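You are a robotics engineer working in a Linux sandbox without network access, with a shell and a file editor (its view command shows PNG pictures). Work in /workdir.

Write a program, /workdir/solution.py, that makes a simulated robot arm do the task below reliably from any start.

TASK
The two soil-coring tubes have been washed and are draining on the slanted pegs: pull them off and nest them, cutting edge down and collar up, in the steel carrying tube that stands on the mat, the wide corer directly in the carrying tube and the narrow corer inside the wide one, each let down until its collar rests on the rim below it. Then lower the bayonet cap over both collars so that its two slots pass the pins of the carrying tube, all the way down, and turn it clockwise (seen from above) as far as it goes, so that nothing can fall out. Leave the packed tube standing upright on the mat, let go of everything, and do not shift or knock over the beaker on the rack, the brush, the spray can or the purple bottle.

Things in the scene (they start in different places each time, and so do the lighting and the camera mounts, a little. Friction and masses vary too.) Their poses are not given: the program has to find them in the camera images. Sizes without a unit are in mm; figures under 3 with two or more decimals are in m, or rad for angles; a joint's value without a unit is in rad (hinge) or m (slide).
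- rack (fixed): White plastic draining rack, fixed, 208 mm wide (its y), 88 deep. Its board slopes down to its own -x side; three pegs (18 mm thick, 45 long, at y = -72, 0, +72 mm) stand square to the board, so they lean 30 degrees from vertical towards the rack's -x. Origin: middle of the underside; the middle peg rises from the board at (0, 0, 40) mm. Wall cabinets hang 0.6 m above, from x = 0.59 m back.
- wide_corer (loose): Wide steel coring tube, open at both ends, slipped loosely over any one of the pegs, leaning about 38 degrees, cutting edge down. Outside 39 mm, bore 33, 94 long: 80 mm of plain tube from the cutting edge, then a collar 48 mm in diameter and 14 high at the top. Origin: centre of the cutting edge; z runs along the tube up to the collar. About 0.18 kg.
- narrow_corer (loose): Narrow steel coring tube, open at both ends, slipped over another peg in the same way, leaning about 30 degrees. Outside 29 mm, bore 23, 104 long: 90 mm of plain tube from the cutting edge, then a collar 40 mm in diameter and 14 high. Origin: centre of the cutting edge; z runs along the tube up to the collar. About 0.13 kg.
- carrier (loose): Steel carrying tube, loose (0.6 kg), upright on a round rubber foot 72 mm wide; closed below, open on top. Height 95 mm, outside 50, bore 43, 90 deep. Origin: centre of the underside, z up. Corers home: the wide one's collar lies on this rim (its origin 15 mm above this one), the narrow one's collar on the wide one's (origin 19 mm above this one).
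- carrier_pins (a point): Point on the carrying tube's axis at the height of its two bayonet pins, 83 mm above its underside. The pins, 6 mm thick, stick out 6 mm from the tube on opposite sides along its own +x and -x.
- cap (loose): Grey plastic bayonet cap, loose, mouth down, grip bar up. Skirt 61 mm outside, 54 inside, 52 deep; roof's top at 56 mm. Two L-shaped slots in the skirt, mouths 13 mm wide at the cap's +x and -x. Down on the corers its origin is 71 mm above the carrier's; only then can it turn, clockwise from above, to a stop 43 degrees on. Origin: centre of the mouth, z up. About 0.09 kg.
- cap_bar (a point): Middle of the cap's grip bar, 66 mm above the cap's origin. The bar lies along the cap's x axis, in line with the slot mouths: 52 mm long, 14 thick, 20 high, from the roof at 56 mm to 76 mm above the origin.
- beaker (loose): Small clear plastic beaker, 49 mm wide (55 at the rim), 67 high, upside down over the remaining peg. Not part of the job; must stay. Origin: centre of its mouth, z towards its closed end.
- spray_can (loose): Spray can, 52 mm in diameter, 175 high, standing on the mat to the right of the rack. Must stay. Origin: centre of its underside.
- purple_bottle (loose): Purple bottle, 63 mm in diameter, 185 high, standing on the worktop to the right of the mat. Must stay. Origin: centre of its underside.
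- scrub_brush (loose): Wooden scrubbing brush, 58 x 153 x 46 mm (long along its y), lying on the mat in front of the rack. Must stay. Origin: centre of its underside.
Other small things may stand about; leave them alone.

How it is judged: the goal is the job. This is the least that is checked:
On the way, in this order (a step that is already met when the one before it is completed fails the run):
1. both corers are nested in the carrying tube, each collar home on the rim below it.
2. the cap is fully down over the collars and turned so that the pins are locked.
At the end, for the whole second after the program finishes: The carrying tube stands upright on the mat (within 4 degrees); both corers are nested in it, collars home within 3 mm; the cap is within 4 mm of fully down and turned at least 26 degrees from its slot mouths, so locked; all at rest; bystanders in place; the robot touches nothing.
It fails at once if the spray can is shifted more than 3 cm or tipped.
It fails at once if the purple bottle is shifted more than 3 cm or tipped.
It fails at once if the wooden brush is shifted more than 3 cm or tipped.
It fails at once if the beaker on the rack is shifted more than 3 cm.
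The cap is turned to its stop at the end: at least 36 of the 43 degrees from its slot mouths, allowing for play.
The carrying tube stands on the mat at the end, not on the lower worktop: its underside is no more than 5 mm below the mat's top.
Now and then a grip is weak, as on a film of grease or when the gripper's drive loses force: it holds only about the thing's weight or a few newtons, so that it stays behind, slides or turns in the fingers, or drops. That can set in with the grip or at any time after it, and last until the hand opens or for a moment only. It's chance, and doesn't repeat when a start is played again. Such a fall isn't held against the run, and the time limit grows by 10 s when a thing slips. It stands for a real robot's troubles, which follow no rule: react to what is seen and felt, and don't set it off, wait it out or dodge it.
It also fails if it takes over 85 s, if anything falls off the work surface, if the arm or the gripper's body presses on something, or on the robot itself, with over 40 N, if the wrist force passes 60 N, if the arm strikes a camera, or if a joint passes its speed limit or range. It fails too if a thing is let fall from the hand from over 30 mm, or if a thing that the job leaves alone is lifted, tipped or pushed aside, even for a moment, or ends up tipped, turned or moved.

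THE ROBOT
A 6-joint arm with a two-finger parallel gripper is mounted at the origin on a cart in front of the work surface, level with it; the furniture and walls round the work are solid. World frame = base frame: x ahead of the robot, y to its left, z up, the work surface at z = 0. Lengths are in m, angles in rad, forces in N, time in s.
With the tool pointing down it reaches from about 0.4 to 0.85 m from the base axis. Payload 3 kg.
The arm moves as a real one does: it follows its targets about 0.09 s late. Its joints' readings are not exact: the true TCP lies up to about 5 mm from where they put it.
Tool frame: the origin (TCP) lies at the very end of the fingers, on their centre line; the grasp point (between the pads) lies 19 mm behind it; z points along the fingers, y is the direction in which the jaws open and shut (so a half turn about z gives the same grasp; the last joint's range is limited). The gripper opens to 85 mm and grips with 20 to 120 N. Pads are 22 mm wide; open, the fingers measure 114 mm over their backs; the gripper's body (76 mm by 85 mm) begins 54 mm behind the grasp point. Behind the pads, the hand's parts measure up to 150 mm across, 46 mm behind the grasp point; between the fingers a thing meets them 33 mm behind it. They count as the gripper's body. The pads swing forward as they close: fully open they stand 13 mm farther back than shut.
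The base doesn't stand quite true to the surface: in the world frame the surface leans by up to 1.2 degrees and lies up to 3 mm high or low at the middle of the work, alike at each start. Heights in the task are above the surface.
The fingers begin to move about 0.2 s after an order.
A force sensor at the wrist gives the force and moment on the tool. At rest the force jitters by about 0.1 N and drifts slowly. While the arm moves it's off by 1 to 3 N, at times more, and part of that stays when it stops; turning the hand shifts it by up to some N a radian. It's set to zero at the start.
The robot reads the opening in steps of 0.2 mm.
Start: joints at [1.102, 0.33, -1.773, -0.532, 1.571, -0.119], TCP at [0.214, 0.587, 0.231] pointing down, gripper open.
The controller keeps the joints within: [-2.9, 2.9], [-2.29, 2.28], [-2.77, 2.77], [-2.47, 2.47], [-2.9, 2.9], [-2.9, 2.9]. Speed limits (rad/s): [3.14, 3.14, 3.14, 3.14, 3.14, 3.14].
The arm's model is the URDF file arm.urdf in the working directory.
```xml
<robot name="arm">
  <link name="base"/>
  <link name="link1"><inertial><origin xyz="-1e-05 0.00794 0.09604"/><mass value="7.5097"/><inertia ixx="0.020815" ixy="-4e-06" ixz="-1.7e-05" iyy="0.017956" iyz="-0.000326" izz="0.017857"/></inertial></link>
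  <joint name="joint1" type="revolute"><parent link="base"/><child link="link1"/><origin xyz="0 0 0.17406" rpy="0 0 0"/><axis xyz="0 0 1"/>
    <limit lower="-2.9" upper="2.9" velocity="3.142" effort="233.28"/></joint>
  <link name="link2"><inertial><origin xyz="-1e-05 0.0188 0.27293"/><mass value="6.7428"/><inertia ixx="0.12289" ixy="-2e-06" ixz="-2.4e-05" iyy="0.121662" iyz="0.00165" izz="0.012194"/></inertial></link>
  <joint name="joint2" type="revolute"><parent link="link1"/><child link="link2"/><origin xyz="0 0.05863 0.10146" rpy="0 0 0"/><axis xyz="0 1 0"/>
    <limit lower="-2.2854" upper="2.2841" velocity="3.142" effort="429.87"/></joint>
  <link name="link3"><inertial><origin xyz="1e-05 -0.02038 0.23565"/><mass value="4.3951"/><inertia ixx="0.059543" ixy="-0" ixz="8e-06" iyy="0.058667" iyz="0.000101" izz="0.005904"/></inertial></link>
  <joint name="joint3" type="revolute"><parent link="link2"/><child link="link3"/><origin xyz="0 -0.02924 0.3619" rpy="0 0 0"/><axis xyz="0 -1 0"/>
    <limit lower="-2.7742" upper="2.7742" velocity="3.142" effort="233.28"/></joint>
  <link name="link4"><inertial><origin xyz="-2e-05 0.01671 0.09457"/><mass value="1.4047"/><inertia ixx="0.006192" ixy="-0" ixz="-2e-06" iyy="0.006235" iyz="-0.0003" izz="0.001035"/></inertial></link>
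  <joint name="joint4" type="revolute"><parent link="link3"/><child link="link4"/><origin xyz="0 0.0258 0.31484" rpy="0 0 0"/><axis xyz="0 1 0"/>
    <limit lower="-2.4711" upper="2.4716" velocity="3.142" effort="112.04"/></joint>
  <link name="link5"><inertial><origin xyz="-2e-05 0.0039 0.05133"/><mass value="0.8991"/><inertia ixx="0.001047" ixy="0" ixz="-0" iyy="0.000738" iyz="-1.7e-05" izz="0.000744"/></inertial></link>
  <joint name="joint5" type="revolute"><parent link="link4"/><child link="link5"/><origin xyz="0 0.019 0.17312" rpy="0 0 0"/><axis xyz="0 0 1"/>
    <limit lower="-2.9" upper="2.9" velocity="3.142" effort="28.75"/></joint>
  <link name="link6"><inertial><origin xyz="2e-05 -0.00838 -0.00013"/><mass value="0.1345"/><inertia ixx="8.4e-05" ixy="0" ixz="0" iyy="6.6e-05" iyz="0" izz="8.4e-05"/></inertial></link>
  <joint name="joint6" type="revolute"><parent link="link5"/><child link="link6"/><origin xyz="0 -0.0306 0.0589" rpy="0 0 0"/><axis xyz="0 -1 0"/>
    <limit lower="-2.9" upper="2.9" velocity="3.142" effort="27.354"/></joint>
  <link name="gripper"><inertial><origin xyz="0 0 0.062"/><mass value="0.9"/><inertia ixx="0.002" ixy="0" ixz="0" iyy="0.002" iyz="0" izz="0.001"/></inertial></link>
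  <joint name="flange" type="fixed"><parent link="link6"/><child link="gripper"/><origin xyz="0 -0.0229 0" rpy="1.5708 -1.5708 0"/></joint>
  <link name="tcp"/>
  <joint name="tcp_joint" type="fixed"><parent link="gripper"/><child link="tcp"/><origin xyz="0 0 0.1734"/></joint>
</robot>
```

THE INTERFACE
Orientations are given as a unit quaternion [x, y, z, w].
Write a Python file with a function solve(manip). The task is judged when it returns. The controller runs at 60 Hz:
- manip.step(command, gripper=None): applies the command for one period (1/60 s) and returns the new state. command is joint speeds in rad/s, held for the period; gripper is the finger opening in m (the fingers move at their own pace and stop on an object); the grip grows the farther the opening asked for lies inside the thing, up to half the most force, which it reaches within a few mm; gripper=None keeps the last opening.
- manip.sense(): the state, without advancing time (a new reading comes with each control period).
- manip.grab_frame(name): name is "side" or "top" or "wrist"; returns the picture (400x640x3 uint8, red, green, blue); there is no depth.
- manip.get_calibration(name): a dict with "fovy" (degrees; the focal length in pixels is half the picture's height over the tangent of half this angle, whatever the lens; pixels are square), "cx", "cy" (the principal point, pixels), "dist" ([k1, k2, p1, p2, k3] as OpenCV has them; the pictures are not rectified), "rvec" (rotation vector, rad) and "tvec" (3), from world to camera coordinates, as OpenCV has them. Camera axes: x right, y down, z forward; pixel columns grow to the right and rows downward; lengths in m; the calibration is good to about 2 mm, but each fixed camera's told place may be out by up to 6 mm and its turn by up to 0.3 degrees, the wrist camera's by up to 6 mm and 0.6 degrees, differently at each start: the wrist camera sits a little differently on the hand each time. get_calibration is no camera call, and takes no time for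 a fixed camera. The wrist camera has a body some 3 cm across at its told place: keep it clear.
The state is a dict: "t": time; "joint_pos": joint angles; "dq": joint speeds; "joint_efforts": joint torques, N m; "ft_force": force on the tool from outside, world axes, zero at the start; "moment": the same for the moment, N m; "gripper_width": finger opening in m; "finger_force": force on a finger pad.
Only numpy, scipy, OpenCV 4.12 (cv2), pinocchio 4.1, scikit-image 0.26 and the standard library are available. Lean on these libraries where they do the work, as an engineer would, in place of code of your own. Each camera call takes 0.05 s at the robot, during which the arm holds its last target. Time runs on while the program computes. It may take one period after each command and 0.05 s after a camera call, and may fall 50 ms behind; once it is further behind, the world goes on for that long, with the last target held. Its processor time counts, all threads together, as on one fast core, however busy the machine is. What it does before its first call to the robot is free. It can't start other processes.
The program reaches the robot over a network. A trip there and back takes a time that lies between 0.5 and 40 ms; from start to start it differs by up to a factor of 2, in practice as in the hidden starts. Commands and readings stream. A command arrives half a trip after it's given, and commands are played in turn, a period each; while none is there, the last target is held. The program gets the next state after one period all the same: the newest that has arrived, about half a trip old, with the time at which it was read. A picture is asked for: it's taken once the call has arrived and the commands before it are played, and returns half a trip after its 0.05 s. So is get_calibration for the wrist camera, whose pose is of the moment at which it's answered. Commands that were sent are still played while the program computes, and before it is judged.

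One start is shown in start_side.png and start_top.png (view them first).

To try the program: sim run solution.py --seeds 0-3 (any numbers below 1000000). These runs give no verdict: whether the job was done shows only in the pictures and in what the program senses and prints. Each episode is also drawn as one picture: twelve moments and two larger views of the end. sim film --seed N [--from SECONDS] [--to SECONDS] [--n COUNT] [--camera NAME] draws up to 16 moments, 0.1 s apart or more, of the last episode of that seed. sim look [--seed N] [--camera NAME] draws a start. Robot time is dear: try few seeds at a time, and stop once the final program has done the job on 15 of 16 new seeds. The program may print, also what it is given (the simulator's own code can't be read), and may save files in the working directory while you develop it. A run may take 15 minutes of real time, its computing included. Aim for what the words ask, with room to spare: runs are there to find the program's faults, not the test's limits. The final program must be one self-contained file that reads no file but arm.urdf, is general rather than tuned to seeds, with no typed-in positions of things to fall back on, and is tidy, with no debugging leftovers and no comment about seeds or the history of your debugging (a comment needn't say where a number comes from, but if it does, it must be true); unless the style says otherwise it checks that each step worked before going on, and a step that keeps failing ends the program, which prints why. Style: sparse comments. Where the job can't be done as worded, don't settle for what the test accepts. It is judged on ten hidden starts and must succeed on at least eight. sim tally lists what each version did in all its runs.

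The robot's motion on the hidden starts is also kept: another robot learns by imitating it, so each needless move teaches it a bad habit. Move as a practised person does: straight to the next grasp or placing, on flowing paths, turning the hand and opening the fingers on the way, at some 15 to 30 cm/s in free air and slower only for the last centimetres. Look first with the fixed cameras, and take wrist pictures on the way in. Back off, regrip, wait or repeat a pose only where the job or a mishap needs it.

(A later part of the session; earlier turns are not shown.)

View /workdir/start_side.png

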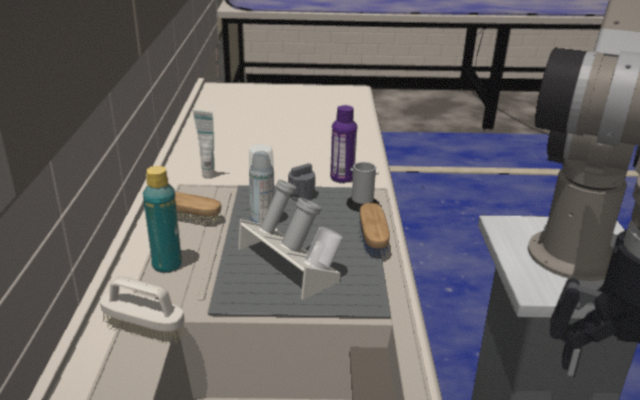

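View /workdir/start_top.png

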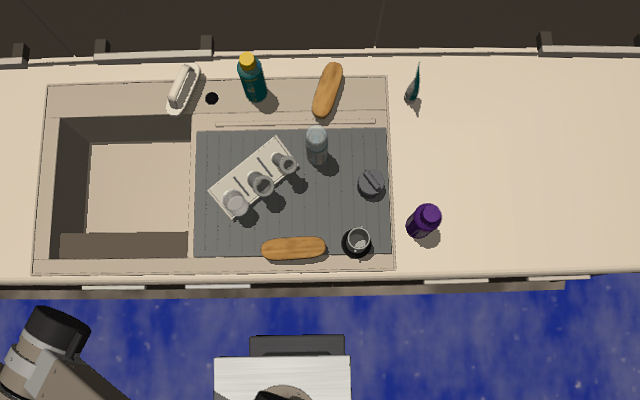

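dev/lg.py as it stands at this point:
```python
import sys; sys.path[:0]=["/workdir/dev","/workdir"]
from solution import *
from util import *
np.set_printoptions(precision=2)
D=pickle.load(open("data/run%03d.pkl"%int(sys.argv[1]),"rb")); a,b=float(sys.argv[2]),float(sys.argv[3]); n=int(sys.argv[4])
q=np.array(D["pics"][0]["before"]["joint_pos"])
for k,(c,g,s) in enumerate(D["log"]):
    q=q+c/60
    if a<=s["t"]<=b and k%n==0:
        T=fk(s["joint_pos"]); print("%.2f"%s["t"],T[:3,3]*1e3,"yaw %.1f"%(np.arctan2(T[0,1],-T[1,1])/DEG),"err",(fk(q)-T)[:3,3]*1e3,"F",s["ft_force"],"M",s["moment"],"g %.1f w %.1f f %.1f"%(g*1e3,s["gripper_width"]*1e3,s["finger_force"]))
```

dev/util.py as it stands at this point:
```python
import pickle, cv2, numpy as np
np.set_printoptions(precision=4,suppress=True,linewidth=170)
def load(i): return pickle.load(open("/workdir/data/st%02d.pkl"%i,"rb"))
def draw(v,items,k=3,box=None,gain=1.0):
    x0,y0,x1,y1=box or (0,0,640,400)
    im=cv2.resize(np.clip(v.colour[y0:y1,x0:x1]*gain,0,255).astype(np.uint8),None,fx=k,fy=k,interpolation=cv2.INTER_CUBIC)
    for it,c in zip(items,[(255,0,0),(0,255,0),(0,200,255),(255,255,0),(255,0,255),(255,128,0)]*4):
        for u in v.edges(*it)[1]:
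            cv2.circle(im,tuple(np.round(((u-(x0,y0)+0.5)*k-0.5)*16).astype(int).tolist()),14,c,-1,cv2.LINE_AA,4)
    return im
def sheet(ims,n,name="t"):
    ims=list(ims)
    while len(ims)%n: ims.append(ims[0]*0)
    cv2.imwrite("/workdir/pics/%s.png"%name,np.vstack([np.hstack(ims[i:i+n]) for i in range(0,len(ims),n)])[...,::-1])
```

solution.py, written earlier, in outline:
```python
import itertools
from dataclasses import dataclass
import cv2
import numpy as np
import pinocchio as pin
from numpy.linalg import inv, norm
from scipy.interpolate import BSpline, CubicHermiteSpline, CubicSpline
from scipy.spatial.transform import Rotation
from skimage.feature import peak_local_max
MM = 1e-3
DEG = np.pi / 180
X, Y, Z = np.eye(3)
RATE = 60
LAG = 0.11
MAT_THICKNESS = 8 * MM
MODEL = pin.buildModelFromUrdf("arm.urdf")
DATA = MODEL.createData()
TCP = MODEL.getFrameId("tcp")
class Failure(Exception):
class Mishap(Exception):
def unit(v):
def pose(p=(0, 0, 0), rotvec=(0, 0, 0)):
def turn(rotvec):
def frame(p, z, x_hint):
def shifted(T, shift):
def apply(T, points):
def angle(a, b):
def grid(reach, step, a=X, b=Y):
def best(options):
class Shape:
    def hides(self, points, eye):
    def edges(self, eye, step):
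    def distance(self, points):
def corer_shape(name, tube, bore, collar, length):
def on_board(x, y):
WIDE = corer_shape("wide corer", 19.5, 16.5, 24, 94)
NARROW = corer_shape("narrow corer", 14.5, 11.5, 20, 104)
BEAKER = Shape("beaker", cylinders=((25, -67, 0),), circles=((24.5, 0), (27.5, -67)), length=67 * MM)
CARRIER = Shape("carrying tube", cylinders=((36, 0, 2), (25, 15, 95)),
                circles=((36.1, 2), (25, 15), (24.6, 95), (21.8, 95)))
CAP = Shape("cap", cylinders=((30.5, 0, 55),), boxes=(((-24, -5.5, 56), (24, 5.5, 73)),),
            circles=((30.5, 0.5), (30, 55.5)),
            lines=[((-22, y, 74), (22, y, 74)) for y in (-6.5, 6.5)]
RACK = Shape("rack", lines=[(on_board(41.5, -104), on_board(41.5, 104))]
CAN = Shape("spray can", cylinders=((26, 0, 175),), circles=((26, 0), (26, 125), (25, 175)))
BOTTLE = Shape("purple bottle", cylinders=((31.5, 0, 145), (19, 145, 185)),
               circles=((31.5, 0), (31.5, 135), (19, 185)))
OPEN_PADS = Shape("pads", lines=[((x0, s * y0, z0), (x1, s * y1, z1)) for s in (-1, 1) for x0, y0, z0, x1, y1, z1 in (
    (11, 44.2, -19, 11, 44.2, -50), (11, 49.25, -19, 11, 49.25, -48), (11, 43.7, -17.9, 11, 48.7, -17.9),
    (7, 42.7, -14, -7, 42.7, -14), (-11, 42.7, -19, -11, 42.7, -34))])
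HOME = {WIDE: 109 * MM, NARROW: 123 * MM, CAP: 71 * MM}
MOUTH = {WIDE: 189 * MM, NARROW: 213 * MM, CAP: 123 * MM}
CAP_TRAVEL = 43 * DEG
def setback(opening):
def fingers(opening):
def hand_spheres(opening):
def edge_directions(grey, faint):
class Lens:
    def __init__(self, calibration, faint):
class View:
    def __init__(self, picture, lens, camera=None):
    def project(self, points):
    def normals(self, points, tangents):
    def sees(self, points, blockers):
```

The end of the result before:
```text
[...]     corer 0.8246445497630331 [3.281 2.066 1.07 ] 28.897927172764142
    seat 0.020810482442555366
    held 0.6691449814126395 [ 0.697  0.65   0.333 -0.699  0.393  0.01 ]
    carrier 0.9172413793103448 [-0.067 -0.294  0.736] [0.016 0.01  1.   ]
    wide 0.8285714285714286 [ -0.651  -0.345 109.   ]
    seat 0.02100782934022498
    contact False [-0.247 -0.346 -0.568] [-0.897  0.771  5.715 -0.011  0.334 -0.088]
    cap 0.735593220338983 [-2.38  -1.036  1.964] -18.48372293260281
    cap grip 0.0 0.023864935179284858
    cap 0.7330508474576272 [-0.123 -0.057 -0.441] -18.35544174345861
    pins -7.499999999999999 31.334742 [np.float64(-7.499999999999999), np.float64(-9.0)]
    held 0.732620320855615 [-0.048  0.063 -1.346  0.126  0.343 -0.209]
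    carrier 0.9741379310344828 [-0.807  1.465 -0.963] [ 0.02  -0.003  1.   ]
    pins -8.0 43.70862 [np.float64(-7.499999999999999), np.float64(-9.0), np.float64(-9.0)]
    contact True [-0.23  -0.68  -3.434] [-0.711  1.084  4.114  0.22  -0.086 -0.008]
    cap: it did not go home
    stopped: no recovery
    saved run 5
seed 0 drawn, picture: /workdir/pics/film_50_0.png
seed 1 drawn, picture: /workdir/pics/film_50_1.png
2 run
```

```bash
cd /workdir; python dev/lg.py 4 8.2 11 2; echo; python dev/lg.py 5 7.6 11 4; echo;python dev/lg.py 5 26.4 29 3
cat > dev/rp.py <<'E'
"""Replay a recorded run's pictures through the current vision code."""
import sys; sys.path[:0]=["/workdir/dev","/workdir"]
from solution import *
from util import *
D=pickle.load(open("data/run%03d.pkl"%int(sys.argv[1]),"rb"))
ims=[cv2.resize(np.clip(p["pic"]*1.4,0,255).astype(np.uint8),None,fx=1.5,fy=1.5,interpolation=cv2.INTER_CUBIC) for p in D["pics"][3:] if p["name"]=="wrist"]
sheet(ims,2)
E
python dev/rp.py 5
```

View /workdir/pics/t.png

```text
8.22 [ 406.8  -182.35  188.78] yaw 74.8 err [ 0.62  2.39 -0.04] F [-0.35  0.05 -2.23] M [ 0.34 -0.11 -0.01] g 36.0 w 44.9 f 61.4
8.25 [ 406.8  -182.35  188.78] yaw 74.8 err [ 0.56  2.58 -0.05] F [-0.26 -0.08 -2.18] M [ 0.34 -0.11 -0.01] g 36.0 w 44.9 f 61.4
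8.28 [ 406.86 -182.23  188.78] yaw 74.8 err [ 0.45  2.63 -0.06] F [-0.24 -0.05 -2.44] M [ 0.32 -0.11 -0.  ] g 36.0 w 44.9 f 61.4
8.32 [ 406.99 -181.93  188.78] yaw 74.8 err [ 0.25  2.49 -0.06] F [-0.38 -0.01 -2.21] M [ 0.35 -0.11 -0.01] g 36.0 w 44.9 f 61.4
8.35 [ 407.14 -181.6   188.78] yaw 74.8 err [ 0.03  2.3  -0.06] F [-0.58 -0.4  -1.99] M [ 0.33 -0.11 -0.  ] g 36.0 w 44.9 f 61.4
8.38 [ 407.28 -181.28  188.78] yaw 74.8 err [-0.2   2.07 -0.06] F [-0.51 -0.06 -2.16] M [ 0.35 -0.11 -0.  ] g 36.0 w 44.9 f 61.4
8.42 [ 407.42 -180.98  188.78] yaw 74.9 err [-0.44  1.84 -0.06] F [-0.44 -0.02 -2.24] M [ 0.34 -0.1   0.  ] g 36.0 w 44.9 f 61.4
8.45 [ 407.53 -180.72  188.78] yaw 74.9 err [-0.68  1.61 -0.06] F [-0.5   0.04 -2.13] M [ 0.34 -0.11 -0.01] g 36.0 w 44.9 f 61.4
8.48 [ 407.63 -180.5   188.78] yaw 74.9 err [-0.9   1.4  -0.06] F [-0.26 -0.11 -2.22] M [ 0.35 -0.1  -0.01] g 36.0 w 44.9 f 61.4
8.52 [ 407.71 -180.33  188.78] yaw 74.9 err [-1.11  1.22 -0.06] F [-0.39  0.1  -2.47] M [ 0.34 -0.1  -0.  ] g 36.0 w 44.9 f 61.4
8.55 [ 407.76 -180.2   188.78] yaw 74.9 err [-1.32  1.07 -0.19] F [-0.29 -0.01 -2.48] M [ 0.35 -0.11 -0.01] g 36.0 w 44.9 f 61.4
8.58 [ 407.8  -180.12  188.78] yaw 74.9 err [-1.51  0.95 -0.89] F [-0.23  0.15 -2.49] M [ 0.35 -0.11 -0.  ] g 36.0 w 44.9 f 61.4
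8.62 [ 407.81 -180.08  188.78] yaw 74.9 err [-1.7   0.86 -1.71] F [-0.34 -0.24 -2.41] M [ 0.35 -0.11  0.  ] g 36.0 w 44.9 f 61.4
8.65 [ 407.82 -180.08  188.79] yaw 74.9 err [-1.88  0.8  -2.55] F [-0.49 -0.25 -3.17] M [ 0.37 -0.07 -0.02] g 36.0 w 44.9 f 61.4
8.68 [ 408.21 -180.25  189.27] yaw 74.9 err [-2.44  0.92 -3.87] F [-0.23 -0.3  -3.06] M [ 0.36 -0.1  -0.01] g 36.0 w 44.9 f 61.4
8.72 [ 408.5  -180.38  189.73] yaw 74.9 err [-2.95  1.02 -5.15] F [ 0.08 -0.38 -1.73] M [ 0.31 -0.13  0.01] g 36.0 w 44.9 f 61.4
8.75 [ 408.45 -180.35  189.82] yaw 74.9 err [-3.13  0.96 -6.08] F [ 0.1  -0.04 -2.27] M [ 0.33 -0.13  0.01] g 36.0 w 44.9 f 61.4
8.78 [ 408.24 -180.26  189.53] yaw 74.9 err [-3.14  0.84 -6.61] F [ 0.29 -0.1  -2.  ] M [ 0.32 -0.1  -0.  ] g 36.0 w 44.9 f 61.4
8.82 [ 407.88 -180.11  188.71] yaw 74.9 err [-2.97  0.64 -6.62] F [-0.35  0.16 -2.59] M [ 0.35 -0.09  0.  ] g 36.0 w 44.9 f 61.4
8.85 [ 407.45 -179.92  187.61] yaw 74.9 err [-2.7   0.4  -6.36] F [-0.64  0.19 -2.66] M [ 0.34 -0.1  -0.01] g 36.0 w 44.9 f 61.4
8.88 [ 407.04 -179.74  186.43] yaw 74.9 err [-2.4   0.14 -6.15] F [-0.42  0.02 -2.64] M [ 0.35 -0.1  -0.01] g 36.0 w 44.9 f 61.4
8.92 [ 406.69 -179.59  185.23] yaw 74.9 err [-2.14 -0.11 -6.11] F [-0.54 -0.08 -2.  ] M [ 0.35 -0.1  -0.  ] g 36.0 w 44.9 f 61.4
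8.95 [ 406.39 -179.47  184.  ] yaw 74.9 err [-1.91 -0.35 -6.28] F [-1.15 -0.47 -2.45] M [ 0.34 -0.09 -0.  ] g 36.0 w 44.9 f 61.4
8.98 [ 406.17 -179.37  182.71] yaw 74.9 err [-1.72 -0.58 -6.65] F [-0.5  -0.32 -1.74] M [ 0.34 -0.1  -0.  ] g 36.0 w 44.9 f 61.4
9.02 [ 406.   -179.3   181.28] yaw 74.9 err [-1.59 -0.8  -7.23] F [-0.48 -0.14 -1.9 ] M [ 0.34 -0.1   0.  ] g 36.0 w 44.9 f 61.4
9.05 [ 405.88 -179.25  179.68] yaw 74.9 err [-1.5  -1.   -8.03] F [-0.75 -0.49 -1.98] M [ 0.34 -0.09  0.  ] g 36.0 w 44.9 f 61.4
9.08 [ 406.01 -179.87  178.57] yaw 74.9 err [-0.84 -0.03 -3.94] F [-3.13 -2.53 11.91] M [-0.7   0.72 -0.07] g 36.0 w 44.9 f 62.5

7.62 [ 525.92 -221.86  230.5 ] yaw 75.0 err [ -2.07  -1.28 -13.98] F [ 0.46 -0.18 -0.55] M [ 0.26 -0.15  0.03] g 36.0 w 44.7 f 61.5
7.68 [ 526.91 -222.85  225.01] yaw 75.0 err [ -3.05  -0.3  -13.81] F [ 0.31 -0.71 -1.41] M [ 0.36 -0.1   0.  ] g 36.0 w 44.7 f 61.5
7.75 [ 526.78 -222.97  218.45] yaw 75.0 err [ -2.92  -0.18 -10.36] F [ 0.02 -0.41 -1.57] M [ 0.39 -0.09  0.01] g 36.0 w 44.7 f 61.5
7.90 [ 525.59 -223.04  210.44] yaw 75.0 err [-1.69 -0.11 -3.92] F [ 0.08  0.42 -2.04] M [ 0.38 -0.08 -0.  ] g 36.0 w 44.7 f 61.5
7.97 [ 525.3  -223.15  209.13] yaw 75.1 err [-1.35  0.   -4.18] F [ 0.64  0.49 -1.66] M [ 0.36 -0.09 -0.01] g 36.0 w 44.7 f 61.5
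8.03 [ 525.04 -223.24  207.45] yaw 75.5 err [-1.02  0.13 -4.07] F [-0.08  0.82 -1.94] M [ 0.37 -0.08 -0.01] g 36.0 w 44.7 f 61.5
8.10 [ 524.81 -223.31  205.65] yaw 76.3 err [-0.51  0.26 -3.84] F [-0.19  0.6  -1.67] M [ 0.38 -0.06 -0.  ] g 36.0 w 44.7 f 61.5
8.17 [ 524.77 -223.39  203.93] yaw 77.5 err [-0.02  0.43 -3.69] F [ 0.44  0.28 -2.1 ] M [ 0.38 -0.07 -0.02] g 36.0 w 44.7 f 61.5
8.23 [ 525.   -223.49  202.37] yaw 78.9 err [ 0.33  0.65 -3.71] F [-0.01  0.97 -2.43] M [ 0.39 -0.07  0.  ] g 36.0 w 44.7 f 61.5
8.30 [ 525.37 -223.64  200.87] yaw 80.5 err [ 0.6   0.97 -3.78] F [-0.21  1.07 -1.45] M [ 0.39 -0.07 -0.01] g 36.0 w 44.7 f 61.5
8.37 [ 525.8  -223.83  199.39] yaw 82.3 err [ 0.81  1.36 -3.88] F [-0.17  0.63 -1.49] M [ 0.39 -0.05 -0.01] g 36.0 w 44.7 f 61.5
8.43 [ 526.26 -224.02  197.92] yaw 84.0 err [ 0.97  1.8  -3.99] F [ 0.39  0.82 -2.01] M [ 0.39 -0.04 -0.01] g 36.0 w 44.7 f 61.5
8.50 [ 526.7  -224.21  196.47] yaw 85.7 err [ 1.08  2.27 -4.12] F [ 0.43  0.65 -2.18] M [ 0.4  -0.04 -0.  ] g 36.0 w 44.7 f 61.5
8.57 [ 527.1  -224.36  195.  ] yaw 87.2 err [ 1.13  2.74 -4.24] F [-0.02  0.48 -2.14] M [ 0.37 -0.01 -0.01] g 36.0 w 44.7 f 61.5
8.63 [ 527.62 -224.07  193.37] yaw 88.4 err [ 0.94  2.76 -3.76] F [ 0.12  0.99 -1.9 ] M [ 0.4  -0.03  0.  ] g 36.0 w 44.7 f 61.5
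8.70 [ 528.02 -223.63  191.76] yaw 89.2 err [ 0.7   2.55 -2.79] F [ 0.29  0.67 -2.43] M [ 0.4  -0.03 -0.  ] g 36.0 w 44.7 f 61.5
8.77 [ 528.24 -223.22  190.55] yaw 89.7 err [ 0.55  2.28 -1.93] F [ 0.56  0.71 -2.14] M [ 0.41 -0.02 -0.  ] g 36.0 w 44.7 f 61.5
8.83 [ 528.34 -222.98  189.82] yaw 89.8 err [ 0.48  2.11 -2.58] F [ 0.25  0.62 -1.79] M [ 0.4  -0.02 -0.  ] g 36.0 w 44.7 f 61.5
8.90 [ 528.44 -222.83  188.93] yaw 89.8 err [ 0.39  1.98 -3.36] F [ 0.08  0.54 -1.92] M [ 0.39 -0.02  0.  ] g 36.0 w 44.7 f 61.5
8.97 [ 528.48 -222.69  187.44] yaw 89.8 err [ 0.34  1.85 -3.54] F [ 0.18  0.5  -2.06] M [ 0.39 -0.02 -0.  ] g 36.0 w 44.7 f 61.5
9.03 [ 528.47 -222.58  185.71] yaw 89.8 err [ 0.33  1.71 -3.48] F [ 0.41  0.4  -2.24] M [ 0.39 -0.01 -0.01] g 36.0 w 44.7 f 61.5
9.10 [ 528.47 -222.49  183.97] yaw 89.8 err [ 0.31  1.57 -3.42] F [ 0.23  0.42 -2.06] M [ 0.38 -0.02 -0.01] g 36.0 w 44.7 f 61.5
9.17 [ 528.47 -222.44  182.24] yaw 89.9 err [ 0.27  1.45 -3.89] F [ 0.22  0.54 -1.92] M [ 0.39 -0.02 -0.01] g 36.0 w 44.7 f 61.5
9.23 [ 528.5  -222.4   180.32] yaw 89.9 err [ 0.18  1.33 -5.13] F [ 0.54  0.82 -1.53] M [ 0.39 -0.02 -0.  ] g 36.0 w 44.7 f 61.5
9.30 [ 528.52 -222.38  177.74] yaw 89.9 err [ 0.06  1.2  -7.08] F [ 0.61  1.11 -1.6 ] M [ 0.38 -0.01 -0.  ] g 36.0 w 44.7 f 61.5
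9.37 [ 528.53 -222.35  174.07] yaw 89.9 err [-0.09  1.04 -9.86] F [ 0.29  0.2  -1.47] M [ 0.38 -0.02  0.  ] g 36.0 w 44.7 f 61.5
9.43 [ 528.51 -222.31  168.81] yaw 89.9 err [ -0.24   0.87 -11.94] F [ 0.29  0.86 -1.22] M [ 0.38 -0.02 -0.  ] g 36.0 w 44.7 f 61.5
9.50 [ 528.41 -222.26  162.1 ] yaw 89.9 err [ -0.32   0.65 -12.56] F [ 0.13  0.73 -2.28] M [ 0.39 -0.02 -0.01] g 36.0 w 44.7 f 61.5
9.57 [ 528.28 -222.19  154.86] yaw 89.9 err [ -0.37   0.4  -12.64] F [ 0.43  1.08 -1.47] M [ 0.39 -0.02 -0.01] g 36.0 w 44.7 f 61.5
9.63 [ 528.17 -222.13  147.53] yaw 90.0 err [ -0.45   0.14 -12.64] F [-0.17  0.48 -1.99] M [ 0.39 -0.02 -0.  ] g 36.0 w 44.7 f 61.5
9.70 [ 528.09 -222.09  140.19] yaw 90.0 err [ -0.55  -0.13 -12.53] F [ 0.66  0.54 -1.53] M [ 0.39 -0.02 -0.01] g 36.0 w 44.7 f 61.5
9.77 [ 528.   -222.04  132.9 ] yaw 90.0 err [ -0.63  -0.41 -11.13] F [ 0.38  0.67 -1.48] M [ 0.39 -0.02 -0.01] g 36.0 w 44.7 f 61.5
9.83 [ 527.89 -221.97  126.23] yaw 90.0 err [-0.67 -0.72 -9.03] F [ 0.62  0.45 -2.05] M [ 0.39 -0.02 -0.01] g 36.0 w 44.7 f 61.5
9.90 [ 527.81 -221.92  120.75] yaw 90.1 err [-0.72 -1.03 -7.02] F [ 0.17  0.49 -2.42] M [ 0.39 -0.02 -0.  ] g 36.0 w 44.7 f 61.5
9.97 [ 527.8  -221.9   116.53] yaw 90.1 err [-0.83 -1.32 -5.11] F [ 0.05  0.63 -2.9 ] M [ 0.38 -0.01 -0.  ] g 36.0 w 44.7 f 61.5
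10.03 [ 527.81 -221.88  113.48] yaw 90.1 err [-0.96 -1.61 -3.59] F [ 0.53  0.52 -2.27] M [ 0.39 -0.02 -0.01] g 36.0 w 44.7 f 61.5
10.10 [ 527.84 -221.87  111.42] yaw 90.2 err [-1.12 -1.89 -2.55] F [ 0.71  0.68 -2.24] M [ 0.38 -0.02 -0.01] g 36.0 w 44.7 f 61.5
10.17 [ 527.87 -221.86  110.07] yaw 90.2 err [-1.27 -2.17 -1.87] F [ 0.34  0.76 -1.59] M [ 0.38 -0.03 -0.  ] g 36.0 w 44.7 f 61.5
10.23 [ 527.7  -222.31  109.18] yaw 90.2 err [-1.23 -1.98 -1.51] F [ 0.43  0.62 -1.71] M [ 0.4  -0.01 -0.01] g 36.0 w 44.7 f 61.5
10.30 [ 527.39 -223.04  108.57] yaw 90.1 err [-1.   -1.39 -1.43] F [ 0.75  0.44 -2.01] M [ 0.39 -0.02 -0.01] g 36.0 w 44.7 f 61.5
10.37 [ 527.13 -223.64  108.04] yaw 90.1 err [-0.76 -0.77 -1.43] F [ 0.4   0.55 -1.89] M [ 0.39 -0.02 -0.  ] g 36.0 w 44.7 f 61.5
10.43 [ 526.94 -224.04  107.51] yaw 90.1 err [-0.54 -0.27 -1.44] F [ 0.4   0.71 -1.6 ] M [ 0.39 -0.01 -0.01] g 36.0 w 44.7 f 61.5
10.50 [ 526.83 -224.22  106.97] yaw 90.0 err [-0.38  0.09 -1.43] F [ 0.55  0.77 -1.91] M [ 0.39 -0.02 -0.02] g 36.0 w 44.7 f 61.5
10.57 [ 526.79 -224.24  106.42] yaw 90.0 err [-0.28  0.31 -1.42] F [ 0.37  0.91 -2.22] M [ 0.4  -0.02 -0.  ] g 36.0 w 44.7 f 61.5
10.63 [ 526.88 -224.3   106.09] yaw 90.0 err [-0.3   0.56 -1.62] F [-0.41  1.25  3.24] M [ 0.11  0.27 -0.08] g 36.0 w 44.7 f 62.0
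10.70 [ 527.09 -224.41  106.01] yaw 90.0 err [-0.15  0.08  0.06] F [-1.27  1.54  8.81] M [-0.18  0.54 -0.13] g 62.0 w 44.7 f 62.5
10.77 [ 527.13 -224.42  106.06] yaw 90.0 err [-0.19  0.09  0.01] F [-0.45  0.81  5.77] M [-0.1   0.34 -0.08] g 62.0 w 44.7 f 62.2
10.83 [ 527.13 -224.42  106.06] yaw 90.0 err [-0.19  0.09  0.01] F [-0.47  0.75  5.64] M [-0.1   0.34 -0.08] g 62.0 w 44.7 f 62.2
10.90 [ 527.12 -224.39  106.01] yaw 90.0 err [-0.18  0.06  0.06] F [1.09 0.55 0.33] M [ 0.19 -0.08  0.03] g 62.0 w 45.4 f 44.9
10.97 [ 527.12 -224.39  106.02] yaw 90.0 err [-0.18  0.06  0.05] F [0.4  0.68 0.58] M [ 0.24 -0.01 -0.01] g 62.0 w 54.3 f 0.0

26.44 [ 527.85 -217.84  144.62] yaw -7.9 err [-0.59 -0.56 -1.38] F [-1.25  0.07 -0.92] M [ 0.    0.   -0.01] g 2.0 w 12.9 f 37.2
26.49 [ 527.85 -217.85  144.22] yaw -7.9 err [-0.67 -0.73 -1.38] F [-1.28  0.11 -1.12] M [ 0.01 -0.   -0.  ] g 2.0 w 12.9 f 37.2
26.54 [ 527.85 -217.85  143.83] yaw -7.9 err [-0.76 -0.91 -1.39] F [-1.35  0.05 -1.05] M [-0.   -0.   -0.01] g 2.0 w 12.9 f 37.2
26.59 [ 527.84 -217.84  143.43] yaw -7.9 err [-0.84 -1.08 -1.4 ] F [-1.37  0.36 -1.06] M [ 0.   -0.01 -0.01] g 2.0 w 12.9 f 37.2
26.64 [ 527.83 -217.84  143.04] yaw -7.9 err [-0.91 -1.26 -1.4 ] F [-1.18  0.13 -0.67] M [ 0.  0. -0.] g 2.0 w 12.9 f 37.2
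26.69 [ 527.82 -217.83  142.64] yaw -7.9 err [-0.98 -1.44 -1.4 ] F [-1.5   0.03 -0.53] M [-0.    0.   -0.01] g 2.0 w 12.9 f 37.2
26.74 [ 527.81 -217.82  142.24] yaw -7.9 err [-1.06 -1.63 -1.39] F [-1.31 -0.08 -0.72] M [ 0.01  0.   -0.  ] g 2.0 w 12.9 f 37.2
26.79 [ 527.8  -217.82  141.83] yaw -7.8 err [-1.13 -1.81 -1.39] F [-1.35  0.13 -0.66] M [ 0.01 -0.   -0.  ] g 2.0 w 12.9 f 37.2
26.84 [ 527.89 -217.86  141.58] yaw -7.8 err [-1.3  -1.94 -1.53] F [-2.17  0.71  3.31] M [ 0.13  0.15 -0.02] g 2.0 w 12.9 f 37.1
26.89 [ 528.08 -217.97  141.48] yaw -7.7 err [-1.61 -1.99 -1.83] F [-1.96  0.87  4.36] M [ 0.17  0.11 -0.01] g 2.0 w 12.9 f 37.3
26.94 [ 528.12 -217.99  141.17] yaw -7.7 err [-1.79 -2.11 -1.92] F [-1.32  0.9   4.27] M [ 0.14  0.   -0.03] g 2.0 w 12.9 f 37.2
26.99 [ 528.04 -218.02  140.74] yaw -7.7 err [-1.86 -2.23 -1.89] F [-0.55  1.53  4.24] M [ 0.24 -0.09 -0.01] g 2.0 w 13.1 f 37.2
27.04 [ 527.72 -218.44  140.25] yaw -7.7 err [-1.65 -1.93 -1.8 ] F [-0.78  1.4   4.46] M [ 0.23 -0.1  -0.01] g 2.0 w 13.1 f 37.2
27.09 [ 527.37 -218.92  139.76] yaw -7.7 err [-1.37 -1.5  -1.71] F [-0.86  1.26  4.14] M [ 0.22 -0.08 -0.01] g 2.0 w 13.1 f 37.2
27.14 [ 527.06 -219.37  139.29] yaw -7.8 err [-1.07 -1.04 -1.63] F [-0.75  1.    4.08] M [ 0.22 -0.09 -0.01] g 2.0 w 13.1 f 37.2
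```

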